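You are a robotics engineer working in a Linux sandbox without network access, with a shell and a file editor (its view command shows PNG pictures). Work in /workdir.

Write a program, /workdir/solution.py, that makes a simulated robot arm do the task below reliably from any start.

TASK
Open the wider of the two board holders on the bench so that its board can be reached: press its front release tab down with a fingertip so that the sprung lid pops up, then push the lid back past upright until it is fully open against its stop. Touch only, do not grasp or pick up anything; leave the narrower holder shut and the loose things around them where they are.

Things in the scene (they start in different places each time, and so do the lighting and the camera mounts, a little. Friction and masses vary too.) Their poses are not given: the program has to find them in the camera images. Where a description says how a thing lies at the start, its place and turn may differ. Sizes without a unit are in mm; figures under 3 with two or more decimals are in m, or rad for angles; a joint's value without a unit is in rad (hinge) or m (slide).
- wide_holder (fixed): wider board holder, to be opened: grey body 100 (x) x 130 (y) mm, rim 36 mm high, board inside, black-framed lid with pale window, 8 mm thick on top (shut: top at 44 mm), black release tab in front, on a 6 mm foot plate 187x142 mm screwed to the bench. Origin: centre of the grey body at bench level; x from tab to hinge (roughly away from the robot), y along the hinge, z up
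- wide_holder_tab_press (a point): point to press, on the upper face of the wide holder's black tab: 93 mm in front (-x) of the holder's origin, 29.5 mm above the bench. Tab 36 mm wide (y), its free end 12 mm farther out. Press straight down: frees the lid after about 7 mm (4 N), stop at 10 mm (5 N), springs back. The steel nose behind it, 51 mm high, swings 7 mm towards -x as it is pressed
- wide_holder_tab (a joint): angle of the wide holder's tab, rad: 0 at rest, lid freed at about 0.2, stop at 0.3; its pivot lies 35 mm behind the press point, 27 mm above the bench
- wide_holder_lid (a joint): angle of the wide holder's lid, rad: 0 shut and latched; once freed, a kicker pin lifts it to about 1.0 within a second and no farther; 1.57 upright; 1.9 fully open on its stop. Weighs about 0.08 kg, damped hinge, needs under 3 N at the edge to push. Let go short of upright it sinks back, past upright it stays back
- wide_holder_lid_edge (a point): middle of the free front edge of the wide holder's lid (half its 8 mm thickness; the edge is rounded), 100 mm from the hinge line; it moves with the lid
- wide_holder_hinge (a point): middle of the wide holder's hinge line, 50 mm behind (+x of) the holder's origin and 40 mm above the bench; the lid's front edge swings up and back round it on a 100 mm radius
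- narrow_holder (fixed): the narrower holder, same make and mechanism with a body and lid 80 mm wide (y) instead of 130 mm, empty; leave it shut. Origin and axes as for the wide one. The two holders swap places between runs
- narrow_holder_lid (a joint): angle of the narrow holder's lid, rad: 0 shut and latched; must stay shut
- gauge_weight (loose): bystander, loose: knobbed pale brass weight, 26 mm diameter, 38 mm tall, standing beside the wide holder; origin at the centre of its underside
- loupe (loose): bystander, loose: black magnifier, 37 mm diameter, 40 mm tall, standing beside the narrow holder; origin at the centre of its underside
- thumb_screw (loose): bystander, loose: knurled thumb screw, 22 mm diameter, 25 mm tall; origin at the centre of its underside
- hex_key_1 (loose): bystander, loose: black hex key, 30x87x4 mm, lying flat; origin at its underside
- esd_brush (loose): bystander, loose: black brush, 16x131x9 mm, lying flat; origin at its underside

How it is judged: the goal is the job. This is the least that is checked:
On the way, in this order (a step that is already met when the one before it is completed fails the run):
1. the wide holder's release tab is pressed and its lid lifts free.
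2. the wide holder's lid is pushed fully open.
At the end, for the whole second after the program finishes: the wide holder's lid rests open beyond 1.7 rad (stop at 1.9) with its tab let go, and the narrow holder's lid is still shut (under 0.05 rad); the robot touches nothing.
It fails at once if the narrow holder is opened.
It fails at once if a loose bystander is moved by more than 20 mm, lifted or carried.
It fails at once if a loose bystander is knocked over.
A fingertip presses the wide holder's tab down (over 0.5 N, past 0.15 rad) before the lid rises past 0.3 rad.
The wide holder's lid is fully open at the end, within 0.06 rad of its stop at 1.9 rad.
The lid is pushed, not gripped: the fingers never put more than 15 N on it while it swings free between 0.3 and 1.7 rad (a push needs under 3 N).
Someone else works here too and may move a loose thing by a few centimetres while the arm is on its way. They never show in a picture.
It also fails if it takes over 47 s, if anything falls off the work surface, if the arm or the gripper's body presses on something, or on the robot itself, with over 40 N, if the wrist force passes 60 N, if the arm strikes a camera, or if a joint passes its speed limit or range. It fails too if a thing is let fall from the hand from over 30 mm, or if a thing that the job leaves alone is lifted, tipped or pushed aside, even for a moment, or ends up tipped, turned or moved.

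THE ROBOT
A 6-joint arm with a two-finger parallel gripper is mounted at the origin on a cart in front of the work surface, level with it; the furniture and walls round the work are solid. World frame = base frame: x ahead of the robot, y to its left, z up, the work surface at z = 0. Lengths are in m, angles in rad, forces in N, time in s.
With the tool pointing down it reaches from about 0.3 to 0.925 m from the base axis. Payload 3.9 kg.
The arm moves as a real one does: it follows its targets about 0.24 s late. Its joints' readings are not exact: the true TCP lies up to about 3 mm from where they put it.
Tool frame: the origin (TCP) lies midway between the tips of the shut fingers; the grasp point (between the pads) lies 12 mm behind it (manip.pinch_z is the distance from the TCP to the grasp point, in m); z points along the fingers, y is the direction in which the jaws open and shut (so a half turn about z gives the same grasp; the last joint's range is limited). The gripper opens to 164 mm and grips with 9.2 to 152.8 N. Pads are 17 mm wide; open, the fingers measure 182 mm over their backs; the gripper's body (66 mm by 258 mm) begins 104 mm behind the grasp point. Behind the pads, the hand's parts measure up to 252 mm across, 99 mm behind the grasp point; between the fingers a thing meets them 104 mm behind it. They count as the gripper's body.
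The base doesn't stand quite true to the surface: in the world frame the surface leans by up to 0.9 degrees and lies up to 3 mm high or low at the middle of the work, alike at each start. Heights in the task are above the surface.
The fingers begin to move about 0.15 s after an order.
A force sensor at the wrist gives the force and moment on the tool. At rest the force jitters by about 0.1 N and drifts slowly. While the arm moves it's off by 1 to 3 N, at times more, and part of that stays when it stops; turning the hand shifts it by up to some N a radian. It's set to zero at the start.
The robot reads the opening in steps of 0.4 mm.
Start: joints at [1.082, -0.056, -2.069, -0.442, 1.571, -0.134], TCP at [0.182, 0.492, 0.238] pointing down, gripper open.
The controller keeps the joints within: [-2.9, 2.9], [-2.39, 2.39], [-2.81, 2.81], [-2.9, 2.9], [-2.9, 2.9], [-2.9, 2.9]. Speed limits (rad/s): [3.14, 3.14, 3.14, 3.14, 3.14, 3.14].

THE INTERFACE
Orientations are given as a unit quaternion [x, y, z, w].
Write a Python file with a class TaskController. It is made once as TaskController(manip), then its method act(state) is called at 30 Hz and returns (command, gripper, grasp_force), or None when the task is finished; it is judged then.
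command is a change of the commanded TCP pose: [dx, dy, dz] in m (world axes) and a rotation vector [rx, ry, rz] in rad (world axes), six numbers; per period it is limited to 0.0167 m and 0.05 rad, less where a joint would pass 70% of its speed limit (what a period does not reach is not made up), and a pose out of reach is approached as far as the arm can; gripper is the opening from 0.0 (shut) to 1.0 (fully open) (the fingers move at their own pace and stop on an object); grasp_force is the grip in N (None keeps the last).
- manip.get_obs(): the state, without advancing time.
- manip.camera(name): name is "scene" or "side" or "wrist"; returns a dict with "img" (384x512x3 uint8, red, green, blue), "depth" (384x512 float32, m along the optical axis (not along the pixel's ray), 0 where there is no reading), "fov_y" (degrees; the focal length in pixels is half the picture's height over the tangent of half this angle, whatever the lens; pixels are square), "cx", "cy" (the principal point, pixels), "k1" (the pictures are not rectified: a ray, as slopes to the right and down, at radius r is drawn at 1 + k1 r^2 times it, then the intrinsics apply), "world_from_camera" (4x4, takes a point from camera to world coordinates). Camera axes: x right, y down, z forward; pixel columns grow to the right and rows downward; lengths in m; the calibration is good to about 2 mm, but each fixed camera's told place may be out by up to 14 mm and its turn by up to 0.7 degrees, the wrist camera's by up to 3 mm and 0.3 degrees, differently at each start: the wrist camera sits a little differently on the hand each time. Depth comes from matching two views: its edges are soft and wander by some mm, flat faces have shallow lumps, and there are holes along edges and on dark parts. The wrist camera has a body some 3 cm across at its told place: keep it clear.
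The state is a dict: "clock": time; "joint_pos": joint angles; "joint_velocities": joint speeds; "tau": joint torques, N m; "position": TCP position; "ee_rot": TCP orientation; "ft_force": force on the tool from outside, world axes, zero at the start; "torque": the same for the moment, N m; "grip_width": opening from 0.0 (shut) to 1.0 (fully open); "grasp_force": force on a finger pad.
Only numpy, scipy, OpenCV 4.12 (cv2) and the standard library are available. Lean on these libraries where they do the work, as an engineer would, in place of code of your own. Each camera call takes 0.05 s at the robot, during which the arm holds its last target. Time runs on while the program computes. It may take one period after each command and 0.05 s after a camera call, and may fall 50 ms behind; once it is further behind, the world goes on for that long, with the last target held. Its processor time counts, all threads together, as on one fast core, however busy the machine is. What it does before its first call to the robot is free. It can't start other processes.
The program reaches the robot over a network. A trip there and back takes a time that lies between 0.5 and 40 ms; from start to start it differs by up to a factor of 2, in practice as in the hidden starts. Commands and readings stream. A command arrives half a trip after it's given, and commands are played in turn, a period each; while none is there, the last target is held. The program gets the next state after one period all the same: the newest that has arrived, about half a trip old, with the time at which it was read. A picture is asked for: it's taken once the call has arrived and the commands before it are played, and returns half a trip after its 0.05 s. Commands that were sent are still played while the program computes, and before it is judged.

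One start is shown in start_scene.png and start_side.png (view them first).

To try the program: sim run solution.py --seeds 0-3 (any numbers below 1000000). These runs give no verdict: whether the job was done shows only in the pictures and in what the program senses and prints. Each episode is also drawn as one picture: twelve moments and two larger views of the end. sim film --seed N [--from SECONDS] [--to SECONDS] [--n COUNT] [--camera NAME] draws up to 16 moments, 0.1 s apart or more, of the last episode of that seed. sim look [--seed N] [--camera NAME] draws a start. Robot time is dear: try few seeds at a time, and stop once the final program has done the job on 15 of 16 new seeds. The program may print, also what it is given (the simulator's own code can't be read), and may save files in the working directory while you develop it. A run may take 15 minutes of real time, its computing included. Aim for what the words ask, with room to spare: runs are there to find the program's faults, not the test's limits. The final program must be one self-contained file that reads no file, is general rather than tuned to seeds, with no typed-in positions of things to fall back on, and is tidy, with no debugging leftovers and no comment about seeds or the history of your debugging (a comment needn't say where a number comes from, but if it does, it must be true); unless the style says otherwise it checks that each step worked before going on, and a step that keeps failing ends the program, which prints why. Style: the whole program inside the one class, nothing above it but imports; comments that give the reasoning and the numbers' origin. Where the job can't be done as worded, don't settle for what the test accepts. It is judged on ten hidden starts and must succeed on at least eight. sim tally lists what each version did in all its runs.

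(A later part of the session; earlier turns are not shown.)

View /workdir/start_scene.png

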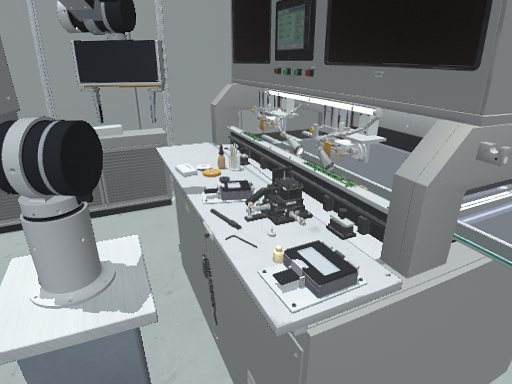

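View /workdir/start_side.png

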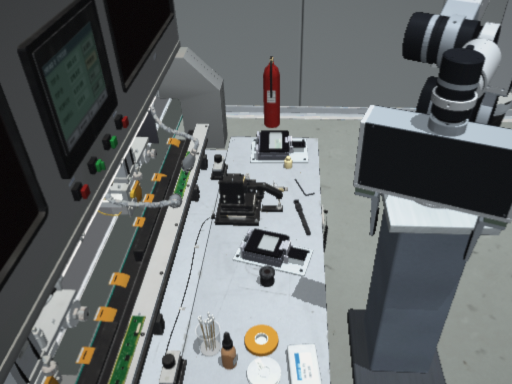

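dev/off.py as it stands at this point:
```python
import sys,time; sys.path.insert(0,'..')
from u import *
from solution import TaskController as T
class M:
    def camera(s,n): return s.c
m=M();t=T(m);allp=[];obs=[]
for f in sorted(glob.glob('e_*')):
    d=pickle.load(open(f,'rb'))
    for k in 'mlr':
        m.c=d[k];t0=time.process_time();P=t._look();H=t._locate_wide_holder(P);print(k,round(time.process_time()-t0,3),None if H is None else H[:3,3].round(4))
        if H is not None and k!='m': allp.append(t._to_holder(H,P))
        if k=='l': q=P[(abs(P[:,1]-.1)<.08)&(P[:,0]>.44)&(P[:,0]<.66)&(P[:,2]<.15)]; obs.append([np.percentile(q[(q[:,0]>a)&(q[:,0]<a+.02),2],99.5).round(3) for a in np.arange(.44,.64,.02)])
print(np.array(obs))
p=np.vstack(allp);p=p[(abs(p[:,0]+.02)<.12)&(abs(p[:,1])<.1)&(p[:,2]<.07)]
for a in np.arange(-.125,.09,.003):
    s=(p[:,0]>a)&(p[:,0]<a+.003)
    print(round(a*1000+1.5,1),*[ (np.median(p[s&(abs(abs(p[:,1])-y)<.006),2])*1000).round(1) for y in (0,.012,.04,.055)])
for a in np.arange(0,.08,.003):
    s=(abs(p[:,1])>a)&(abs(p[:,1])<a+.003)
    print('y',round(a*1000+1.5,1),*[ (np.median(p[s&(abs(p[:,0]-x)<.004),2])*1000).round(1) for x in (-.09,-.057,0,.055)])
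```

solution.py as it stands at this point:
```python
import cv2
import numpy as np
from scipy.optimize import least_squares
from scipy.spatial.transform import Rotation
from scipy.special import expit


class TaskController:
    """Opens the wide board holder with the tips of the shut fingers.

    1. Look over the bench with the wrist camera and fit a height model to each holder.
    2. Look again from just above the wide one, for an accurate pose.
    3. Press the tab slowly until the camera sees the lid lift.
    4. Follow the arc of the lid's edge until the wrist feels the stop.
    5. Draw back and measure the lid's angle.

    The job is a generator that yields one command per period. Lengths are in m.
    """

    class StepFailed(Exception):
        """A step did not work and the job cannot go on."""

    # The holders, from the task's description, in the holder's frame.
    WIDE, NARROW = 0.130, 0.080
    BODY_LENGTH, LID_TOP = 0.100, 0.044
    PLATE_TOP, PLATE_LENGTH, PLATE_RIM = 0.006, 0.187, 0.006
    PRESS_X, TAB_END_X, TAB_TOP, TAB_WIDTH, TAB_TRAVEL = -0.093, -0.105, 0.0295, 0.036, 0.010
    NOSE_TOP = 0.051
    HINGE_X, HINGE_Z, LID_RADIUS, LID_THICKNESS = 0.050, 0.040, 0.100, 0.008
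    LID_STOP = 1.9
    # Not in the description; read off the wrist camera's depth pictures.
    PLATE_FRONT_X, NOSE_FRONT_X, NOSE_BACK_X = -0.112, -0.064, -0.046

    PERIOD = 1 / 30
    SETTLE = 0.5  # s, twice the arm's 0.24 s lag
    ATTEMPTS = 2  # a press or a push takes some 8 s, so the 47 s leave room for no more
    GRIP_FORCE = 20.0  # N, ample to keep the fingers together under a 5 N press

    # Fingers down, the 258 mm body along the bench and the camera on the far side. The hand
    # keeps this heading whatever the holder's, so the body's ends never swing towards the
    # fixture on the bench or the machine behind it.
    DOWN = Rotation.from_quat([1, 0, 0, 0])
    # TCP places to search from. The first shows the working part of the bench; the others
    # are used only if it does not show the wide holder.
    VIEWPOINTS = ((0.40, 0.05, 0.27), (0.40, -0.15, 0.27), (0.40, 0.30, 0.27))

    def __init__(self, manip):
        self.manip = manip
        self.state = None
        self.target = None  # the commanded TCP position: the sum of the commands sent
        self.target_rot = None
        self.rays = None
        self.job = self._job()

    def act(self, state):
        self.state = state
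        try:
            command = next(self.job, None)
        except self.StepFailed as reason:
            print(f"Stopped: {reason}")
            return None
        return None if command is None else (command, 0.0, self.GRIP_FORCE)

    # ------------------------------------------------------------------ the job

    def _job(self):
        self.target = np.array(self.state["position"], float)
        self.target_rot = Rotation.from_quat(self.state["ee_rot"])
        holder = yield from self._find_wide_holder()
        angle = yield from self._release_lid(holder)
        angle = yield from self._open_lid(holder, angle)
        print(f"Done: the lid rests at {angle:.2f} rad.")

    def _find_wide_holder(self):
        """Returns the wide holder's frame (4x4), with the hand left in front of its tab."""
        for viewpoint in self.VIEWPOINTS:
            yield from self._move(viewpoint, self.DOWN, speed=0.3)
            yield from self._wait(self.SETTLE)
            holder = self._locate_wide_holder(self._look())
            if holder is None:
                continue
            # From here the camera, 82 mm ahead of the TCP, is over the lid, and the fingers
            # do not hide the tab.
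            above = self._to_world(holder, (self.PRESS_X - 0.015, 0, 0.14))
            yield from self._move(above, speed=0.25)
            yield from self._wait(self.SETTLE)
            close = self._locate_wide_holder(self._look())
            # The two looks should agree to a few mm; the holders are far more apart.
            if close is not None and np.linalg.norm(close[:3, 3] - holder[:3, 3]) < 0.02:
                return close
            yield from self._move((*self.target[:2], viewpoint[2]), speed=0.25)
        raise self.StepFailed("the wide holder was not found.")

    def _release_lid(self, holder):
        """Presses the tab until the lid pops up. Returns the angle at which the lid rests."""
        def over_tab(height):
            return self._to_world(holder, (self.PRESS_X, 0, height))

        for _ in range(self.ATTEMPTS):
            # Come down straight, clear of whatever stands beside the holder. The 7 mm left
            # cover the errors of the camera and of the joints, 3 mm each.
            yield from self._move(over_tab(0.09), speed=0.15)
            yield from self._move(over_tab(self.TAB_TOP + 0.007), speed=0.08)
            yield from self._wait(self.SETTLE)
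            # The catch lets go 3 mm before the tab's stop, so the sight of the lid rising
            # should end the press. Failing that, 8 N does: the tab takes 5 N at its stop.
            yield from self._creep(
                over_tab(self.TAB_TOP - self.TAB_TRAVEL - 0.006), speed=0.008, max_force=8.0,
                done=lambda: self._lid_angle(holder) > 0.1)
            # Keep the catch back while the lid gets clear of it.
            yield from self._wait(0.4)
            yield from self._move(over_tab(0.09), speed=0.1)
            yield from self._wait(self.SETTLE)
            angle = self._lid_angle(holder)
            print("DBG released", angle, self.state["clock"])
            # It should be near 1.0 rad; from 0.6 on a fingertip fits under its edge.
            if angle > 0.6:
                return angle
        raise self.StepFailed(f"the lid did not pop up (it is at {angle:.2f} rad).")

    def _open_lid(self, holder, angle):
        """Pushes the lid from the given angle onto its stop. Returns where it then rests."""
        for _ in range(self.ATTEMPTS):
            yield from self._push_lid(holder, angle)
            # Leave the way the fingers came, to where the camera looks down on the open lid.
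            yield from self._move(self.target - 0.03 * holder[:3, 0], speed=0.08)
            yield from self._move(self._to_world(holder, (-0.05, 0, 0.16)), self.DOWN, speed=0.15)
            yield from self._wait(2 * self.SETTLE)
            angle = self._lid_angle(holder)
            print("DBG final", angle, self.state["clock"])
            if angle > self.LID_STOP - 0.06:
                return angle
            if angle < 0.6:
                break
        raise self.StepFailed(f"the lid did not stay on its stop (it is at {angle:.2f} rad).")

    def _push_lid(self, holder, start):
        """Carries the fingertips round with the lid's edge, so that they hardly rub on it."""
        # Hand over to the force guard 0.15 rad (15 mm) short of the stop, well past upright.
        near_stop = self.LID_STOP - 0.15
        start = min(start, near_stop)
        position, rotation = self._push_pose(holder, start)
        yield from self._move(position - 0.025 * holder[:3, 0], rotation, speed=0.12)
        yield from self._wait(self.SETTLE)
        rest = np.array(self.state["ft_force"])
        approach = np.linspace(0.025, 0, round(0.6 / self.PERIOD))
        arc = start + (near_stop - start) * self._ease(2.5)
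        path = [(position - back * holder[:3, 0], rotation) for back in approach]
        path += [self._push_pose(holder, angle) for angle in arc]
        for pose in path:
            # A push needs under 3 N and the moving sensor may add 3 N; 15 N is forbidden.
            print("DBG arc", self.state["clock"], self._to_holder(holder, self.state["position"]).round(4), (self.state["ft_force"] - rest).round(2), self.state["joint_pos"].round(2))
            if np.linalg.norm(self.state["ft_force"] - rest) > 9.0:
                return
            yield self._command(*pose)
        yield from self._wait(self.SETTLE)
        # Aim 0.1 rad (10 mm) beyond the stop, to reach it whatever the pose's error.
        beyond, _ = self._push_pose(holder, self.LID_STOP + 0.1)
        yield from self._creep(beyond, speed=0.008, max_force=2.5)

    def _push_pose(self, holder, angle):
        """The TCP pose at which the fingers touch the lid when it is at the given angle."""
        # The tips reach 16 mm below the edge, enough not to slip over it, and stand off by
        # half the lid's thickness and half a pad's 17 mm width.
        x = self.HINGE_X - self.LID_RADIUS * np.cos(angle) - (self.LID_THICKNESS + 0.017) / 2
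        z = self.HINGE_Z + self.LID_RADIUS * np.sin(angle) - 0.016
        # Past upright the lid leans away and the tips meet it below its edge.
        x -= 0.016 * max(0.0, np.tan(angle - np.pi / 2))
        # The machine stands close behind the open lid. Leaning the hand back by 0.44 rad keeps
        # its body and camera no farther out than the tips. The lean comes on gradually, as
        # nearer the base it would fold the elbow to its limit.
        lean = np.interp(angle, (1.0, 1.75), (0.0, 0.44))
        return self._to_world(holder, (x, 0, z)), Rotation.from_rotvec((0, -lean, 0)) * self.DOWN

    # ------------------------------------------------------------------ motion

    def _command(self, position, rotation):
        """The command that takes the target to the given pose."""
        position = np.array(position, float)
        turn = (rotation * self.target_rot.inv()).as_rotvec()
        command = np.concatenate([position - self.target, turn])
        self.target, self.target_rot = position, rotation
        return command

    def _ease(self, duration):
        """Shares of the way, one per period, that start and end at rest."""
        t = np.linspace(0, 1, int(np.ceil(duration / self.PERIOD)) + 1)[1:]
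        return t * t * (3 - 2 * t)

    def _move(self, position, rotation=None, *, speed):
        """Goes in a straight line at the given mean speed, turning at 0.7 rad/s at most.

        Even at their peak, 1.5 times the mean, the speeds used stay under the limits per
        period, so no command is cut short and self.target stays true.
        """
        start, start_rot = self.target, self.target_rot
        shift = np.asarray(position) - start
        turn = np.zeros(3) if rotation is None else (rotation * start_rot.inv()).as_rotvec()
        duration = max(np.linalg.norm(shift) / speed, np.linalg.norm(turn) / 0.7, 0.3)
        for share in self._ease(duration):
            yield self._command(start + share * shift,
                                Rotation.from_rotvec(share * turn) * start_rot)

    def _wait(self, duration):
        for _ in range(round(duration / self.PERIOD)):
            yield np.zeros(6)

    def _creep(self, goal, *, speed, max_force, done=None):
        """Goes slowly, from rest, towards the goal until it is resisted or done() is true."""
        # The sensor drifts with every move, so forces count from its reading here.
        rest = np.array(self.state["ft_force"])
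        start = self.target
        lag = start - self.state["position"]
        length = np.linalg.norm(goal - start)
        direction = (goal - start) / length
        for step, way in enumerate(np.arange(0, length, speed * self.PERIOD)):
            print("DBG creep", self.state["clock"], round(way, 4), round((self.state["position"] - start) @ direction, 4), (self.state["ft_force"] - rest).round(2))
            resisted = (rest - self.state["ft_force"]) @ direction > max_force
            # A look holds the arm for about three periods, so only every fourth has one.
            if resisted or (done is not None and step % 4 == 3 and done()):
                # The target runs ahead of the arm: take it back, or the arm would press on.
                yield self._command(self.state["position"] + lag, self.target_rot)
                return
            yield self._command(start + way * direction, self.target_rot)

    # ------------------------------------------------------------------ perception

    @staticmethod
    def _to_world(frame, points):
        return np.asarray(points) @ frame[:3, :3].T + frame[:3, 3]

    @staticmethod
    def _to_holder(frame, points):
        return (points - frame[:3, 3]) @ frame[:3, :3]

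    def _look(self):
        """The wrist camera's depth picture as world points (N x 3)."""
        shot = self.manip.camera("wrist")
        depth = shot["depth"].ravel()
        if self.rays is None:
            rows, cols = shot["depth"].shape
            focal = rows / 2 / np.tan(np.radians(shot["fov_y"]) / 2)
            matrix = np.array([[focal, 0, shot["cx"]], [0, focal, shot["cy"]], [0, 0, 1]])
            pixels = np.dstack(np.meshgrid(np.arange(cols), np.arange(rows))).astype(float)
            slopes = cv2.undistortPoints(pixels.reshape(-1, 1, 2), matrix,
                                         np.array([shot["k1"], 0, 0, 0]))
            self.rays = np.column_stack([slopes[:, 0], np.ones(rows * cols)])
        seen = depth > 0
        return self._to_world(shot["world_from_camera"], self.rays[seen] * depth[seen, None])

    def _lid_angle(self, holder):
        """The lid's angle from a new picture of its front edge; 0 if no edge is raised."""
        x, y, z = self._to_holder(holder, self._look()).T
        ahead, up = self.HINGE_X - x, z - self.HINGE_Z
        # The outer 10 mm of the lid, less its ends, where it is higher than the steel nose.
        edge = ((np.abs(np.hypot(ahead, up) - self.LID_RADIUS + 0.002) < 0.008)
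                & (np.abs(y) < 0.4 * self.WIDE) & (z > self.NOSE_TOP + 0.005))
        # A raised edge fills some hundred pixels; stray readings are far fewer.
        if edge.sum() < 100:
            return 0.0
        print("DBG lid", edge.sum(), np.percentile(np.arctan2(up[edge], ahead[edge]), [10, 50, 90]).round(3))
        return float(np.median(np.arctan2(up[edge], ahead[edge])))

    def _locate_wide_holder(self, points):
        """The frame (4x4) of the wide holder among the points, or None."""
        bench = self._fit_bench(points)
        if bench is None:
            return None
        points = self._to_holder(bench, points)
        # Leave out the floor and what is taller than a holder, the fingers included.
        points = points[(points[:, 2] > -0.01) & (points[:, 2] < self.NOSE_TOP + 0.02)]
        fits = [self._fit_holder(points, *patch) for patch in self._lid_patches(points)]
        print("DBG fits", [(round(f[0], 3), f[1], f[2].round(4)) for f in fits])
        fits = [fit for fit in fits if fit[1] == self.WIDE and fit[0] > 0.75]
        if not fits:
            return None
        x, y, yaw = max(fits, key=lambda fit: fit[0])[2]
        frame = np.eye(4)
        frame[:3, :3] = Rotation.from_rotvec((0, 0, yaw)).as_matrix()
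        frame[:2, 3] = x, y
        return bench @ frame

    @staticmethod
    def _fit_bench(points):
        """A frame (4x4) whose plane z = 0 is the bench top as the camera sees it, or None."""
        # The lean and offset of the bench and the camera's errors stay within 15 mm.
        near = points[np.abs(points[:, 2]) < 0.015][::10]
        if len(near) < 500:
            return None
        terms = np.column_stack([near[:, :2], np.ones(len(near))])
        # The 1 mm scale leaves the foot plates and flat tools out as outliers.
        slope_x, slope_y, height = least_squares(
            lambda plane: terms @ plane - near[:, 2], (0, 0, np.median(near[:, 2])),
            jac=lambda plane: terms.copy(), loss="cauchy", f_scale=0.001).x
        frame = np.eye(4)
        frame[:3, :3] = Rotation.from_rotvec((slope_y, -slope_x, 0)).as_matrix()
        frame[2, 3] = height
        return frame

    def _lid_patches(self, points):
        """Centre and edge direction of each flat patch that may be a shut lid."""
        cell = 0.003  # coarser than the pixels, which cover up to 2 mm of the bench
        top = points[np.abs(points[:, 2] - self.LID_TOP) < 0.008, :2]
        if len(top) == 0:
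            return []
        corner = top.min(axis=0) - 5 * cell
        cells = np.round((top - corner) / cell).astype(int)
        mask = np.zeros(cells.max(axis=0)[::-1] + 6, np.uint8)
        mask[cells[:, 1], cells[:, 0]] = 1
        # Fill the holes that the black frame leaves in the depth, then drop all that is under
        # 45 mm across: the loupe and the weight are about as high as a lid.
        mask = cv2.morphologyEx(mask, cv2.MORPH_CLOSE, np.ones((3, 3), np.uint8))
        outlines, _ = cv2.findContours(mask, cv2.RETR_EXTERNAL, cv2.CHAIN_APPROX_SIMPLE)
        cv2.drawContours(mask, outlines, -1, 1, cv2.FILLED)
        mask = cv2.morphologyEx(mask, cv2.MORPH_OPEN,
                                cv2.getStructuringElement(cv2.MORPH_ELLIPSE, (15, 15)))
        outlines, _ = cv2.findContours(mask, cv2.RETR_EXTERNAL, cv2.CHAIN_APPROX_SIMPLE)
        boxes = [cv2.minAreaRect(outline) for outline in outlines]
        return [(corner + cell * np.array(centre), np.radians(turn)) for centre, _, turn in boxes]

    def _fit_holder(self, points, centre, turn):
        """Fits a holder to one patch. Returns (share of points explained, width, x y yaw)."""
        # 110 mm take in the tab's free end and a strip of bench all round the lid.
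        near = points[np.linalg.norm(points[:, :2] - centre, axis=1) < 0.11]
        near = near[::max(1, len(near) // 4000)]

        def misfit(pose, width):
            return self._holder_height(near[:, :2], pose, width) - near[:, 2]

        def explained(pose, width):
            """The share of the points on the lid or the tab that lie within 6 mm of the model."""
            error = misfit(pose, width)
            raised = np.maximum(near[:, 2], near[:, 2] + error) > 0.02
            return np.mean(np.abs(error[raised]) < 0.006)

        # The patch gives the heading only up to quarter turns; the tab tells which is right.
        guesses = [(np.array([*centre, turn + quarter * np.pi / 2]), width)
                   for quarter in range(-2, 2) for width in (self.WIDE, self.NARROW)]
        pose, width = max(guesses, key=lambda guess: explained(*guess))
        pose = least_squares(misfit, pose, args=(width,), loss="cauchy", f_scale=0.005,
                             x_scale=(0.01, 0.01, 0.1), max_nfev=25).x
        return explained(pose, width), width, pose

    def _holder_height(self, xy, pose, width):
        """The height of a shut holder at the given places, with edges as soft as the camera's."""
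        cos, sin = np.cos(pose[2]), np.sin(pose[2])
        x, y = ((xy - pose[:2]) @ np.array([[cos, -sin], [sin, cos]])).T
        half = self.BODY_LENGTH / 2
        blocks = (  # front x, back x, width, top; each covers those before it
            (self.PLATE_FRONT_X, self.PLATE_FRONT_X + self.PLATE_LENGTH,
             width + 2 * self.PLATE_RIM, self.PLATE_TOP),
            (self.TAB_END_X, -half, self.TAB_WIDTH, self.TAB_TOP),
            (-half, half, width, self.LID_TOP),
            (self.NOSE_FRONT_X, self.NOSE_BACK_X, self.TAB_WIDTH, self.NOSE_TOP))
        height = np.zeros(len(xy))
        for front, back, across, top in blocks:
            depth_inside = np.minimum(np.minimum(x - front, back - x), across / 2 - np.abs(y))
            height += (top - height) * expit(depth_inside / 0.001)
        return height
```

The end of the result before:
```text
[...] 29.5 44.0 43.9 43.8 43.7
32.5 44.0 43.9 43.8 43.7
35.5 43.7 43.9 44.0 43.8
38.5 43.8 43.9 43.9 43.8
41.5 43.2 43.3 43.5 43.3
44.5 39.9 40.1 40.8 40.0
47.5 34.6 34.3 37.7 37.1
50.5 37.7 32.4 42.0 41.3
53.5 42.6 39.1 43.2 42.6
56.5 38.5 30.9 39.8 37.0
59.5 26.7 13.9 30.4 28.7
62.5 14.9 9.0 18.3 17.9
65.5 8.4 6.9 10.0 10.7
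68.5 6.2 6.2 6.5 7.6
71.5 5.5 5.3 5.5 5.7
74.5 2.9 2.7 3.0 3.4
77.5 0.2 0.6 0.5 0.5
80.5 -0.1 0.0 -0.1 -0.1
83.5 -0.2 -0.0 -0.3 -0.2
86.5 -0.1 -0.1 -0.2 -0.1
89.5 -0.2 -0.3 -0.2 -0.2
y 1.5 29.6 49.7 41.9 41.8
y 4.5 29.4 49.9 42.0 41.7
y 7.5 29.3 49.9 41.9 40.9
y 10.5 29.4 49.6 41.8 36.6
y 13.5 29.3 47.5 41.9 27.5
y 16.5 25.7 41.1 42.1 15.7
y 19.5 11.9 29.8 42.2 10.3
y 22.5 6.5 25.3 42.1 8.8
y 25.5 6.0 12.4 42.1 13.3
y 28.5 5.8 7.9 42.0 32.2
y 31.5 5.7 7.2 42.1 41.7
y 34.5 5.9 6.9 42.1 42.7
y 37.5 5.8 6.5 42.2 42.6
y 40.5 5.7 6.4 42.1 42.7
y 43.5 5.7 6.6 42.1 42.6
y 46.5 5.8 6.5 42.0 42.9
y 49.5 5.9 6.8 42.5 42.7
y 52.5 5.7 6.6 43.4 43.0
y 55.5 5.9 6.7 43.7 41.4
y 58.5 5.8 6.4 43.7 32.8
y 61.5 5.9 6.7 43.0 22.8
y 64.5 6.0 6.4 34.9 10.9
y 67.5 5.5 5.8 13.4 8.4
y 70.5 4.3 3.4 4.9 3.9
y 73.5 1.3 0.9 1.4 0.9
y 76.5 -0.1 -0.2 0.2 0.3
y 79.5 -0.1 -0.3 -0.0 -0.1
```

```bash
cd /workdir; python3 - <<'E'
s=open('solution.py').read()
s=s.replace("PLATE_FRONT_X, NOSE_FRONT_X, NOSE_BACK_X = -0.112, -0.064, -0.046","PLATE_FRONT_X, NOSE_FRONT_X, NOSE_BACK_X, HINGE_BACK_X = -0.112, -0.061, -0.045, 0.058")
s=s.replace("(-half, half, width, self.LID_TOP)","(-half, self.HINGE_BACK_X, width, self.LID_TOP)")
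s=s.replace("fit[0] > 0.75","fit[0] > 0.65")
open('solution.py','w').write(s)
E
cd dev; python3 off.py | head -36; cd ..; sim run solution.py --seeds 0 > dev/log0; cat dev/log0 | cut -c1-150
```

```text
DBG fits [(np.float64(0.73), 0.08, array([0.4611, 0.2607, 0.1537])), (np.float64(0.85), 0.13, array([ 0.5257, -0.1625,  0.4877]))]
m 0.347 [ 0.5257 -0.1625 -0.0014]
DBG fits [(np.float64(0.813), 0.08, array([0.4627, 0.261 , 0.1629]))]
l 0.191 None
DBG fits [(np.float64(0.917), 0.13, array([ 0.5232, -0.1627,  0.474 ]))]
r 0.16 [ 0.5231 -0.1627 -0.0026]
DBG fits [(np.float64(0.801), 0.13, array([0.5215, 0.3326, 0.155 ])), (np.float64(0.796), 0.08, array([ 0.506 , -0.1318,  0.0143]))]
m 0.367 [ 0.5215  0.3327 -0.0016]
DBG fits [(np.float64(0.896), 0.13, array([0.5233, 0.3334, 0.1643]))]
l 0.177 [ 0.5233  0.3334 -0.0022]
DBG fits [(np.float64(0.82), 0.08, array([ 0.5035, -0.1305,  0.0089]))]
r 0.158 None
DBG fits [(np.float64(0.808), 0.13, array([0.5534, 0.3018, 0.0816])), (np.float64(0.754), 0.08, array([ 0.4882, -0.1542, -0.4747]))]
m 0.319 [ 0.5534  0.3018 -0.0022]
DBG fits [(np.float64(0.9), 0.13, array([0.5546, 0.3029, 0.0735]))]
l 0.175 [ 0.5546  0.3029 -0.0019]
DBG fits [(np.float64(0.793), 0.08, array([ 0.4871, -0.1542, -0.5044]))]
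r 0.157 None
DBG fits [(np.float64(0.694), 0.08, array([0.5035, 0.3387, 0.1624])), (np.float64(0.838), 0.13, array([ 0.5309, -0.1935, -0.2281]))]
m 0.27 [ 5.309e-01 -1.935e-01  5.000e-04]
DBG fits [(np.float64(0.795), 0.08, array([0.5045, 0.3411, 0.1777]))]
l 0.174 None
DBG fits [(np.float64(0.899), 0.13, array([ 0.5286, -0.194 , -0.2145]))]
r 0.127 [ 0.5286 -0.1939 -0.0007]
DBG fits [(np.float64(0.805), 0.13, array([ 0.547 ,  0.3134, -0.2499])), (np.float64(0.768), 0.08, array([ 0.4767, -0.1204,  0.0959]))]
m 0.329 [ 0.547   0.3134 -0.0022]
DBG fits [(np.float64(0.913), 0.13, array([ 0.5492,  0.3153, -0.2537]))]
l 0.191 [ 0.5492  0.3153 -0.0028]
DBG fits [(np.float64(0.795), 0.08, array([ 0.4754, -0.12  ,  0.0913]))]
r 0.142 None
DBG fits [(np.float64(0.721), 0.08, array([ 0.5806,  0.3276, -0.5472])), (np.float64(0.837), 0.13, array([ 0.5137, -0.1748, -0.3167]))]
m 0.222 [ 0.5137 -0.1748 -0.0006]
DBG fits [(np.float64(0.775), 0.08, array([ 0.5826,  0.3292, -0.5482]))]
l 0.156 None
DBG fits [(np.float64(0.895), 0.13, array([ 0.5116, -0.1759, -0.3379]))]
r 0.158 [ 0.5115 -0.1759 -0.0024]
seed 0: ran (20.77 s, 0.07 s of it while the program computed)
  peaks (forces smoothed over 0.04 s; joint_speed as a share of its limit): {'wrist_N': 13.68, 'joint_speed': 0.57}
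  printed:
    DBG fits [(np.float64(0.801), 0.13, array([0.5225, 0.3327, 0.1729])), (np.float64(0.789), 0.08, array([ 0.5072, -0.1318,  0.0227]))]
    DBG fits [(np.float64(0.911), 0.13, array([0.5238, 0.3327, 0.1594]))]
    DBG creep 5.75 0.0 -0.0011 [0. 0. 0.]
    DBG creep 5.7833 0.0003 -0.001 [-0.07 -0.01  0.08]
    DBG creep 5.8167 0.0005 -0.0009 [-0.01  0.29 -0.  ]
    DBG creep 5.85 0.0008 -0.0009 [-0.09  0.23 -0.11]
    DBG creep 5.9667 0.0011 -0.0006 [0.08 0.02 0.3 ]
    DBG creep 6.0 0.0013 -0.0005 [0.27 0.4  0.18]
    DBG creep 6.0333 0.0016 -0.0004 [-0.04  0.33 -0.  ]
    DBG creep 6.0667 0.0019 -0.0004 [-0.05  0.49  0.15]
    DBG creep 6.1833 0.0021 0.0001 [-0.11  0.34  0.12]
    DBG creep 6.2167 0.0024 0.0003 [-0.02 -0.12 -0.02]
    DBG creep 6.25 0.0027 0.0005 [-0.18  0.18 -0.12]
    DBG creep 6.2833 0.0029 0.0006 [-0.38  0.24 -0.25]
    DBG creep 6.4 0.0032 0.0012 [-0.01  0.21 -0.1 ]
    DBG creep 6.4333 0.0035 0.0014 [-0.19  0.23 -0.02]
    DBG creep 6.4667 0.0037 0.0016 [-0.32  0.24  0.16]
    DBG creep 6.5 0.004 0.0017 [-0.28  0.3   0.11]
    DBG creep 6.6167 0.0043 0.0023 [-0.22  0.5   0.18]
    DBG creep 6.65 0.0045 0.0025 [-0.06  0.26 -0.03]
    DBG creep 6.6833 0.0048 0.0026 [0.14 0.36 0.12]
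    DBG creep 6.7167 0.0051 0.0027 [-0.13  0.33  0.16]
    DBG creep 6.8333 0.0053 0.0033 [-0.38  0.41  0.05]
    DBG creep 6.8667 0.0056 0.0035 [-0.36  0.59  0.07]
    DBG creep 6.9 0.0059 0.0036 [-0.54  0.38  0.5 ]
    DBG creep 6.9333 0.0061 0.0038 [-0.27  0.57  0.34]
    DBG creep 7.05 0.0064 0.0044 [-0.31  0.07  0.17]
    DBG creep 7.0833 0.0067 0.0045 [-0.18  0.37 -0.04]
    DBG creep 7.1167 0.0069 0.0047 [-0.45  0.53  0.15]
    DBG creep 7.15 0.0072 0.0049 [-0.38  0.5   0.3 ]
    DBG creep 7.2667 0.0075 0.0055 [-0.32  0.65 -0.1 ]
    DBG creep 7.3 0.0077 0.0057 [-0.04  0.24 -0.16]
    DBG creep 7.3333 0.008 0.0058 [-0.16  0.13 -0.01]
    DBG creep 7.3667 0.0083 0.0059 [-1.2   0.01  1.52]
    DBG creep 7.4833 0.0085 0.0065 [-1.41  0.04  1.89]
    DBG creep 7.5167 0.0088 0.0067 [-1.69 -0.04  2.3 ]
    DBG creep 7.55 0.0091 0.0068 [-1.7   0.16  2.48]
    DBG creep 7.5833 0.0093 0.007 [-1.72  0.07  2.49]
    DBG creep 7.7 0.0096 0.0076 [-2.34  0.22  2.67]
    DBG creep 7.7333 0.0099 0.0078 [-2.34  0.47  2.82]
    DBG creep 7.7667 0.0101 0.0079 [-2.37  0.3   2.87]
    DBG creep 7.8 0.0104 0.0081 [-2.35  0.45  2.98]
    DBG creep 7.9167 0.0107 0.0087 [-2.73  0.64  3.47]
    DBG creep 7.95 0.0109 0.0088 [-2.77  0.16  3.36]
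    DBG creep 7.9833 0.0112 0.009 [-2.95 -0.14  3.35]
    DBG creep 8.0167 0.0115 0.0091 [-2.98 -0.21  3.64]
    DBG creep 8.1333 0.0117 0.0097 [-2.95 -0.1   3.64]
    DBG creep 8.1667 0.012 0.0099 [-3.18 -0.03  3.9 ]
    DBG creep 8.2 0.0123 0.01 [-3.05 -0.07  3.96]
    DBG creep 8.2333 0.0125 0.0102 [-3.08 -0.16  4.32]
    DBG creep 8.35 0.0128 0.0108 [-3.35 -0.67  4.73]
    DBG creep 8.3833 0.0131 0.0109 [-3.28 -0.36  4.6 ]
    DBG creep 8.4167 0.0133 0.0111 [-3.16 -0.31  4.58]
    DBG creep 8.45 0.0136 0.0112 [-3.17 -0.26  4.8 ]
    DBG creep 8.5667 0.0139 0.0118 [-2.54 -0.32  4.65]
    DBG creep 8.6 0.0141 0.012 [-2.5  -0.56  4.65]
    DBG creep 8.6333 0.0144 0.0121 [-2.48 -0.73  4.42]
    DBG creep 8.6667 0.0147 0.0122 [-2.56 -0.67  4.7 ]
    DBG lid 158 [0.167 0.172 0.179]
    DBG lid 1909 [0.986 1.025 1.043]
    DBG released 1.0249275399360156 10.3833
    DBG arc 11.4667 [-0.0398  0.0003  0.1098] [0. 0. 0.] [ 0.47  0.29 -2.14 -0.87  1.56  0.47]
    DBG arc 11.5 [-0.0397  0.0003  0.1099] [ 0.02  0.11 -0.11] [ 0.47  0.29 -2.14 -0.87  1.56  0.47]
    DBG arc 11.5333 [-0.0395  0.0003  0.1099] [-0.01  0.01  0.48] [ 0.47  0.29 -2.14 -0.87  1.56  0.47]
    DBG arc 11.5667 [-0.0395  0.0004  0.11  ] [0.09 0.23 0.34] [ 0.47  0.29 -2.13 -0.87  1.56  0.47]
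    DBG arc 11.6 [-0.0394  0.0004  0.1099] [-0.13  0.12  0.39] [ 0.47  0.29 -2.13 -0.87  1.56  0.47]
    DBG arc 11.6333 [-0.0393  0.0004  0.11  ] [-0.41 -0.13  0.78] [ 0.47  0.29 -2.13 -0.87  1.56  0.47]
    DBG arc 11.6667 [-0.039   0.0004  0.11  ] [-0.41 -0.29  0.56] [ 0.47  0.29 -2.13 -0.87  1.56  0.47]
    DBG arc 11.7 [-0.0385  0.0004  0.11  ] [-0.3  -0.3   0.47] [ 0.47  0.29 -2.13 -0.87  1.56  0.47]
    DBG arc 11.7333 [-0.0378  0.0004  0.11  ] [ 0.47 -0.52  0.58] [ 0.47  0.29 -2.13 -0.87  1.56  0.47]
    DBG arc 11.7667 [-0.0369  0.0004  0.11  ] [-0.3  -0.47  0.51] [ 0.47  0.3  -2.13 -0.87  1.56  0.47]
    DBG arc 11.8 [-0.0359  0.0004  0.11  ] [0.07 0.1  0.56] [ 0.47  0.3  -2.13 -0.87  1.56  0.47]
    DBG arc 11.8333 [-0.0348  0.0004  0.11  ] [-0.29 -0.32  0.22] [ 0.47  0.3  -2.12 -0.87  1.56  0.47]
    DBG arc 11.8667 [-0.0336  0.0004  0.1101] [-0.68 -0.21  0.25] [ 0.47  0.3  -2.12 -0.86  1.56  0.47]
    DBG arc 11.9 [-0.0323  0.0004  0.1101] [ 0.69 -0.36  0.38] [ 0.47  0.3  -2.12 -0.86  1.56  0.47]
    DBG arc 11.9333 [-0.031   0.0004  0.1101] [ 1.05 -0.39  0.59] [ 0.47  0.31 -2.11 -0.86  1.56  0.47]
    DBG arc 11.9667 [-0.0296  0.0004  0.11  ] [ 0.25 -0.15  0.  ] [ 0.47  0.31 -2.11 -0.86  1.56  0.47]
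    DBG arc 12.0 [-0.0282  0.0003  0.11  ] [ 0.28 -0.57 -0.06] [ 0.47  0.31 -2.11 -0.86  1.56  0.47]
    DBG arc 12.0333 [-0.0269  0.0003  0.11  ] [-0.02 -0.58 -0.11] [ 0.47  0.31 -2.1  -0.86  1.56  0.47]
    DBG arc 12.0667 [-0.0254  0.0003  0.11  ] [ 0.44 -0.14  0.2 ] [ 0.47  0.32 -2.1  -0.86  1.56  0.47]
    DBG arc 12.1 [-0.024   0.0003  0.11  ] [ 0.1  -0.05  0.21] [ 0.47  0.32 -2.1  -0.86  1.56  0.47]
    DBG arc 12.1333 [-0.0226  0.0003  0.11  ] [ 0.21 -0.11  0.1 ] [ 0.47  0.32 -2.09 -0.85  1.56  0.47]
    DBG arc 12.1667 [-0.0211  0.0003  0.11  ] [ 0.16 -0.11 -0.28] [ 0.47  0.32 -2.09 -0.85  1.56  0.47]
    DBG arc 12.2 [-0.0197  0.0003  0.1101] [ 0.57 -0.23  0.98] [ 0.46  0.32 -2.08 -0.85  1.56  0.46]
    DBG arc 12.2333 [-0.0185  0.0003  0.1101] [0.47 0.25 0.84] [ 0.46  0.33 -2.08 -0.85  1.56  0.46]
    DBG arc 12.2667 [-0.0175  0.0003  0.1101] [-0.03  0.39  0.24] [ 0.46  0.33 -2.08 -0.85  1.56  0.46]
    DBG arc 12.3 [-0.0166  0.0003  0.1101] [0.11 0.42 0.2 ] [ 0.46  0.33 -2.08 -0.85  1.56  0.46]
    DBG arc 12.3333 [-0.016   0.0003  0.1101] [0.56 0.58 1.15] [ 0.46  0.33 -2.08 -0.85  1.56  0.46]
    DBG arc 12.3667 [-0.0156  0.0002  0.11  ] [0.31 0.36 0.53] [ 0.46  0.33 -2.07 -0.85  1.56  0.46]
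    DBG arc 12.4 [-0.0152  0.0002  0.11  ] [-0.83  0.35  0.23] [ 0.46  0.33 -2.07 -0.85  1.56  0.46]
    DBG arc 12.4333 [-0.0148  0.0002  0.1101] [-0.9   0.26  0.45] [ 0.46  0.33 -2.07 -0.85  1.56  0.46]
    DBG arc 12.4667 [-1.410e-02  1.000e-04  1.104e-01] [-1.04  0.7   0.82] [ 0.46  0.33 -2.07 -0.86  1.56  0.46]
    DBG arc 12.5 [-1.320e-02  1.000e-04  1.109e-01] [-0.5   0.64  0.66] [ 0.46  0.33 -2.07 -0.86  1.56  0.46]
    DBG arc 12.5333 [-1.220e-02  1.000e-04  1.115e-01] [-0.18  1.22  1.45] [ 0.46  0.33 -2.07 -0.86  1.56  0.46]
    DBG arc 12.5667 [-1.14e-02  1.00e-04  1.12e-01] [-0.09  1.13  1.19] [ 0.46  0.33 -2.08 -0.87  1.56  0.46]
    DBG arc 12.6 [-0.0108  0.      0.1123] [0.19 0.69 1.31] [ 0.46  0.33 -2.08 -0.87  1.56  0.46]
    DBG arc 12.6333 [-0.0103 -0.      0.1125] [-0.72  0.37  1.17] [ 0.46  0.33 -2.08 -0.88  1.55  0.46]
    DBG arc 12.6667 [-0.0098 -0.      0.1127] [-0.76 -0.21  0.53] [ 0.46  0.34 -2.08 -0.88  1.55  0.46]
    DBG arc 12.7 [-0.0093 -0.      0.1129] [-0.44 -0.4   0.73] [ 0.47  0.34 -2.08 -0.89  1.55  0.47]
    DBG arc 12.7333 [-0.0087  0.      0.1132] [-0.66 -0.23  1.02] [ 0.47  0.34 -2.08 -0.89  1.55  0.47]
    DBG arc 12.7667 [-0.0081  0.      0.1135] [-0.53  0.13  0.94] [ 0.47  0.34 -2.09 -0.9   1.55  0.47]
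    DBG arc 12.8 [-7.400e-03  1.000e-04  1.138e-01] [-0.38  0.23  0.73] [ 0.47  0.34 -2.09 -0.91  1.54  0.47]
    DBG arc 12.8333 [-6.600e-03  1.000e-04  1.141e-01] [-0.66 -0.27  1.21] [ 0.47  0.34 -2.09 -0.91  1.54  0.47]
    DBG arc 12.8667 [-5.800e-03  1.000e-04  1.145e-01] [-0.57 -0.46  0.79] [ 0.47  0.34 -2.09 -0.92  1.54  0.47]
    DBG arc 12.9 [-5.000e-03  1.000e-04  1.149e-01] [-0.43 -0.31  0.4 ] [ 0.47  0.34 -2.1  -0.93  1.54  0.47]
    DBG arc 12.9333 [-4.100e-03  1.000e-04  1.153e-01] [-0.19 -0.53  0.62] [ 0.47  0.34 -2.1  -0.94  1.53  0.47]
    DBG arc 12.9667 [-0.0031  0.0002  0.1157] [ 0.21 -0.61  1.4 ] [ 0.47  0.34 -2.1  -0.95  1.53  0.47]
    DBG arc 13.0 [-0.0021  0.0002  0.1161] [ 0.06 -0.7   0.85] [ 0.47  0.34 -2.1  -0.96  1.53  0.47]
    DBG arc 13.0333 [-0.0011  0.0002  0.1165] [ 0.01 -0.55  0.92] [ 0.47  0.34 -2.11 -0.97  1.52  0.47]
    DBG arc 13.0667 [-0.      0.0003  0.117 ] [0.39 0.27 0.84] [ 0.48  0.34 -2.11 -0.98  1.52  0.47]
    DBG arc 13.1 [0.0011 0.0003 0.1174] [0.03 0.42 0.22] [ 0.48  0.35 -2.11 -0.99  1.52  0.47]
    DBG arc 13.1333 [0.0023 0.0003 0.1178] [-0.26 -0.46  1.06] [ 0.48  0.35 -2.12 -1.    1.51  0.47]
    DBG arc 13.1667 [0.0034 0.0003 0.1183] [-0.66 -0.24  1.13] [ 0.48  0.35 -2.12 -1.01  1.51  0.48]
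    DBG arc 13.2 [0.0047 0.0003 0.1187] [-0.3  -0.31  1.12] [ 0.48  0.35 -2.12 -1.02  1.51  0.48]
    DBG arc 13.2333 [0.0059 0.0003 0.1191] [-0.12 -0.16  0.38] [ 0.48  0.35 -2.12 -1.04  1.5   0.48]
    DBG arc 13.2667 [0.0072 0.0003 0.1195] [-0.79  0.15  0.43] [ 0.48  0.36 -2.13 -1.05  1.5   0.48]
    DBG arc 13.3 [0.0085 0.0003 0.1199] [ 0.4  -0.43  0.23] [ 0.48  0.36 -2.13 -1.06  1.5   0.48]
    DBG arc 13.3333 [0.0098 0.0004 0.1203] [-0.36 -0.14  0.77] [ 0.48  0.36 -2.13 -1.07  1.49  0.48]
    DBG arc 13.3667 [0.0111 0.0004 0.1207] [0.02 0.1  0.42] [ 0.49  0.36 -2.14 -1.09  1.49  0.48]
    DBG arc 13.4 [0.0125 0.0003 0.1211] [-0.22 -0.02  0.66] [ 0.49  0.37 -2.14 -1.1   1.48  0.48]
    DBG arc 13.4333 [0.0139 0.0003 0.1214] [-0.66  0.26  1.33] [ 0.49  0.37 -2.14 -1.11  1.48  0.48]
    DBG arc 13.4667 [0.0153 0.0004 0.1217] [-0.78  0.1   1.22] [ 0.49  0.37 -2.15 -1.13  1.48  0.48]
    DBG arc 13.5 [0.0167 0.0004 0.1221] [-0.44  0.31  0.74] [ 0.49  0.38 -2.15 -1.14  1.47  0.48]
    DBG arc 13.5333 [0.0181 0.0004 0.1224] [-0.35  0.94  0.19] [ 0.49  0.38 -2.15 -1.15  1.47  0.48]
    DBG arc 13.5667 [0.0195 0.0004 0.1227] [-0.53  0.05  0.63] [ 0.49  0.38 -2.15 -1.17  1.46  0.48]
    DBG arc 13.6 [0.0209 0.0004 0.1228] [-0.21 -0.    0.34] [ 0.49  0.39 -2.16 -1.18  1.46  0.48]
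    DBG arc 13.6333 [0.0223 0.0004 0.1231] [-0.63 -0.35  0.25] [ 0.5   0.39 -2.16 -1.2   1.46  0.48]
    DBG arc 13.6667 [0.0237 0.0004 0.1234] [0.01 0.1  1.01] [ 0.5   0.4  -2.16 -1.21  1.45  0.48]
    DBG arc 13.7 [0.0251 0.0004 0.1235] [-0.12 -0.24  0.73] [ 0.5   0.4  -2.17 -1.22  1.45  0.48]
    DBG arc 13.7333 [0.0265 0.0004 0.1237] [-0.23  0.18  1.06] [ 0.5   0.4  -2.17 -1.24  1.44  0.48]
    DBG arc 13.7667 [0.0279 0.0004 0.1238] [-0.43 -0.15  1.64] [ 0.5   0.41 -2.17 -1.25  1.44  0.48]
    DBG arc 13.8 [0.0293 0.0004 0.1241] [-0.5 -0.9  1.7] [ 0.5   0.41 -2.17 -1.27  1.43  0.48]
    DBG arc 13.8333 [0.0307 0.0004 0.1242] [-0.89 -0.67  0.99] [ 0.5   0.42 -2.18 -1.28  1.43  0.48]
    DBG arc 13.8667 [0.032  0.0004 0.1242] [-0.8   0.15  1.21] [ 0.5   0.42 -2.18 -1.29  1.43  0.48]
    DBG arc 13.9 [0.0334 0.0004 0.1243] [-0.79 -0.3   1.17] [ 0.51  0.43 -2.18 -1.31  1.42  0.48]
    DBG arc 13.9333 [0.0346 0.0005 0.1244] [-0.78 -0.49  0.95] [ 0.51  0.43 -2.18 -1.32  1.42  0.49]
    DBG arc 13.9667 [0.0359 0.0004 0.1244] [-0.84  0.1   1.9 ] [ 0.51  0.44 -2.18 -1.34  1.42  0.49]
    DBG arc 14.0 [0.037  0.0004 0.1244] [0.01 0.56 1.66] [ 0.51  0.44 -2.19 -1.35  1.41  0.49]
    DBG arc 14.0333 [0.0382 0.0004 0.1244] [-0.42  0.41  1.13] [ 0.51  0.45 -2.19 -1.36  1.41  0.49]
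    DBG arc 14.0667 [0.0393 0.0004 0.1245] [0.01 0.58 1.42] [ 0.51  0.45 -2.19 -1.38  1.4   0.49]
    DBG arc 14.1 [0.0403 0.0004 0.1244] [-0.31  0.33  1.85] [ 0.51  0.46 -2.19 -1.39  1.4   0.49]
    DBG arc 14.1333 [0.0413 0.0004 0.1244] [-0.19  0.18  0.79] [ 0.51  0.46 -2.19 -1.4   1.4   0.49]
    DBG arc 14.1667 [0.0423 0.0004 0.1243] [-0.02  0.39  1.6 ] [ 0.51  0.47 -2.2  -1.41  1.39  0.49]
    DBG arc 14.2 [0.0432 0.0004 0.1242] [-0.08  0.16  0.87] [ 0.52  0.47 -2.2  -1.43  1.39  0.49]
    DBG arc 14.2333 [0.0441 0.0004 0.1242] [-0.49  0.1   0.88] [ 0.52  0.48 -2.2  -1.44  1.39  0.49]
    DBG arc 14.2667 [0.045  0.0004 0.1241] [-0.26 -0.56  0.74] [ 0.52  0.48 -2.2  -1.45  1.38  0.49]
    DBG arc 14.3 [0.0457 0.0004 0.1241] [0.01 0.28 1.  ] [ 0.52  0.48 -2.2  -1.46  1.38  0.49]
    DBG arc 14.3333 [0.0466 0.0004 0.124 ] [ 0.04 -0.03  1.14] [ 0.52  0.49 -2.2  -1.47  1.38  0.49]
    DBG arc 14.3667 [0.0473 0.0004 0.1239] [-0.1   0.06  0.92] [ 0.52  0.49 -2.2  -1.48  1.38  0.49]
    DBG arc 14.4 [0.0479 0.0004 0.1238] [ 0.45 -0.79  0.82] [ 0.52  0.5  -2.21 -1.49  1.37  0.49]
    DBG arc 14.4333 [0.0486 0.0004 0.1237] [-0.01 -0.12  0.24] [ 0.52  0.5  -2.21 -1.5   1.37  0.49]
    DBG arc 14.4667 [0.0492 0.0004 0.1236] [ 0.34 -0.07  1.17] [ 0.52  0.5  -2.21 -1.51  1.37  0.49]
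    DBG arc 14.5 [0.0497 0.0003 0.1235] [0.17 0.46 1.29] [ 0.52  0.51 -2.21 -1.51  1.37  0.49]
    DBG arc 14.5333 [0.0502 0.0004 0.1234] [0.23 0.15 1.17] [ 0.52  0.51 -2.21 -1.52  1.36  0.49]
    DBG creep 15.0667 0.0 -0.0 [0. 0. 0.]
    DBG creep 15.1 0.0003 -0.0 [0.14 0.05 0.09]
    DBG creep 15.1333 0.0005 -0.0 [-0.03 -0.03  0.1 ]
    DBG creep 15.1667 0.0008 -0.0 [-0.13 -0.05  0.07]
    DBG creep 15.2 0.0011 -0.0 [-0.17 -0.26  0.08]
    DBG creep 15.2333 0.0013 0.0 [ 0.09 -0.35  0.09]
    DBG creep 15.2667 0.0016 0.0 [ 0.02 -0.18  0.17]
    DBG creep 15.3 0.0019 0.0 [ 0.05 -0.26  0.04]
    DBG creep 15.3333 0.0021 0.0001 [-0.11 -0.03 -0.07]
    DBG creep 15.3667 0.0024 0.0001 [ 0.03 -0.26 -0.14]
    DBG creep 15.4 0.0027 0.0001 [-0.15 -0.3   0.09]
    DBG creep 15.4333 0.0029 0.0002 [-0.19 -0.35 -0.37]
    DBG creep 15.4667 0.0032 0.0005 [-0.23 -0.2  -0.25]
    DBG creep 15.5 0.0035 0.0007 [-0.14 -0.39  0.13]
    DBG creep 15.5333 0.0037 0.001 [-0.27 -0.39 -0.17]
    DBG creep 15.5667 0.004 0.0013 [ 0.11 -0.27 -0.04]
    DBG creep 15.6 0.0043 0.0015 [ 0.26 -0.51  0.11]
    DBG creep 15.6333 0.0045 0.0018 [ 0.52 -0.11 -0.03]
    DBG creep 15.6667 0.0048 0.0022 [ 0.71  0.   -0.35]
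    DBG creep 15.7 0.0051 0.0025 [0.37 0.18 0.19]
    DBG creep 15.7333 0.0053 0.0028 [0.79 0.18 0.19]
    DBG creep 15.7667 0.0056 0.0031 [0.39 0.02 0.03]
    DBG creep 15.8 0.0059 0.0034 [ 0.16  0.31 -0.18]
    DBG creep 15.8333 0.0061 0.0037 [0.05 0.17 0.03]
    DBG creep 15.8667 0.0064 0.004 [-0.05  0.31 -0.05]
    DBG creep 15.9 0.0067 0.0043 [ 0.01  0.2  -0.1 ]
    DBG creep 15.9333 0.0069 0.0046 [ 0.07  0.43 -0.13]
    DBG creep 15.9667 0.0072 0.0049 [ 0.04  0.43 -0.05]
    DBG creep 16.0 0.0075 0.0051 [-0.03  0.25  0.3 ]
    DBG creep 16.0333 0.0077 0.0054 [0.24 0.03 0.2 ]
    DBG creep 16.0667 0.008 0.0057 [ 0.2  -0.08  0.  ]
    DBG creep 16.1 0.0083 0.0059 [0.26 0.2  0.11]
    DBG creep 16.1333 0.0085 0.0062 [-0.12  0.1  -0.06]
    DBG creep 16.1667 0.0088 0.0065 [-0.06 -0.04 -0.02]
    DBG creep 16.2 0.0091 0.0067 [ 0.02 -0.23 -0.21]
    DBG creep 16.2333 0.0093 0.007 [-0.01  0.04  0.06]
    DBG creep 16.2667 0.0096 0.0073 [ 0.03 -0.31  0.31]
    DBG creep 16.3 0.0099 0.0075 [ 0.02 -0.28  0.02]
    DBG creep 16.3333 0.0101 0.0078 [-0.24 -0.04  0.36]
    DBG creep 16.3667 0.0104 0.0081 [-0.38 -0.44  0.28]
    DBG creep 16.4 0.0107 0.0084 [-0.63 -0.33  0.17]
    DBG creep 16.4333 0.0109 0.0086 [-0.4  -0.49  0.13]
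    DBG creep 16.4667 0.0112 0.0089 [-0.13 -0.07  0.12]
    DBG creep 16.5 0.0115 0.0091 [ 0.21  0.14 -0.06]
    DBG creep 16.5333 0.0117 0.0094 [-0.04  0.11  0.15]
    DBG creep 16.5667 0.012 0.0097 [0.19 0.23 0.01]
    DBG creep 16.6 0.0123 0.01 [-0.   -0.02  0.1 ]
    DBG creep 16.6333 0.0125 0.0102 [-0.    0.18 -0.06]
    DBG creep 16.6667 0.0128 0.0105 [-0.11  0.29  0.11]
    DBG creep 16.7 0.0131 0.0108 [-0.32  0.29 -0.1 ]
    DBG creep 16.7333 0.0133 0.011 [-0.06  0.43  0.07]
    DBG creep 16.7667 0.0136 0.0113 [-0.26  0.02 -0.17]
    DBG creep 16.8 0.0139 0.0116 [ 0.18  0.11 -0.14]
    DBG creep 16.8333 0.0141 0.0118 [ 0.09  0.15 -0.15]
    DBG creep 16.8667 0.0144 0.0121 [ 0.25 -0.06  0.05]
    DBG creep 16.9 0.0147 0.0123 [ 0.58 -0.08  0.12]
    DBG creep 16.9333 0.0149 0.0126 [ 0.45 -0.49 -0.06]
    DBG creep 16.9667 0.0152 0.0129 [-0.16 -0.53 -0.1 ]
    DBG creep 17.0 0.0155 0.0131 [ 0.09 -0.43  0.09]
    DBG creep 17.0333 0.0157 0.0134 [-0.04 -0.26  0.61]
    DBG creep 17.0667 0.016 0.0137 [ 0.12 -0.34  0.24]
    DBG creep 17.1 0.0163 0.0139 [0.35 0.12 0.47]
    DBG creep 17.1333 0.0165 0.0142 [-0.    0.04  0.65]
    DBG creep 17.1667 0.0168 0.0145 [-0.08 -0.02  0.38]
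    DBG creep 17.2 0.0171 0.0147 [-0.26 -0.34  0.2 ]
    DBG creep 17.2333 0.0173 0.015 [-1.49 -0.75  1.07]
    DBG creep 17.2667 0.0176 0.0152 [-3.27 -1.17  2.1 ]
    DBG lid 1215 [1.855 1.876 1.922]
    DBG final 1.8758189978837023 19.3667
    Done: the lid rests at 1.88 rad.
seed 0 drawn, picture: /workdir/pics/film_11_0.png
1 run
```

View /workdir/pics/film_11_0.png

```bash
cd /workdir; sim film --seed 0 --from 8 --to 19 --n 16 --camera side
```

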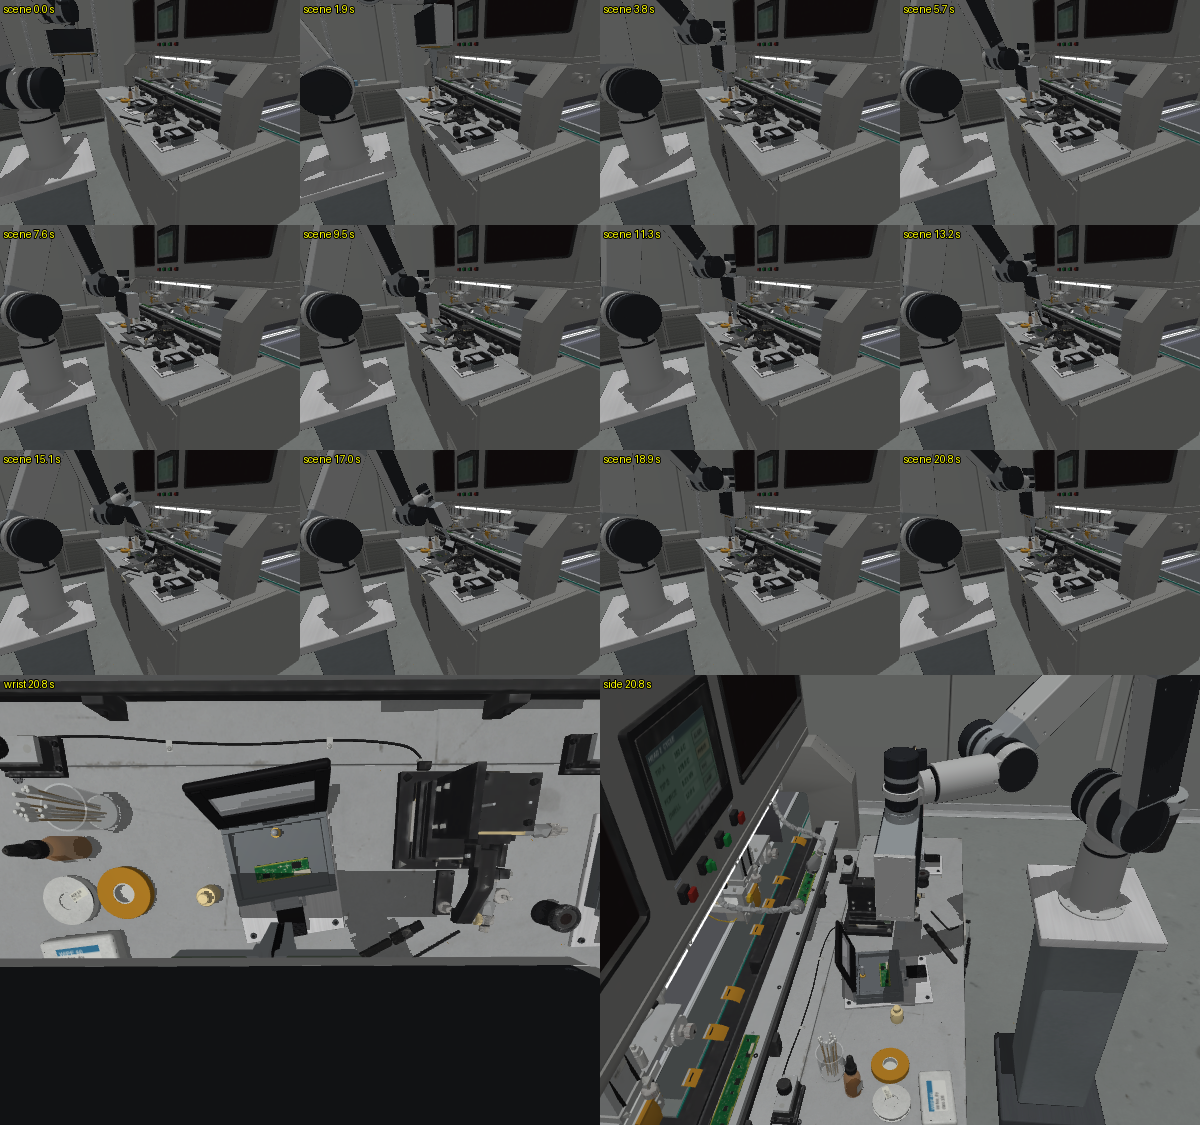

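```text
picture: /workdir/pics/part_0_0.png
```

View /workdir/pics/part_0_0.png

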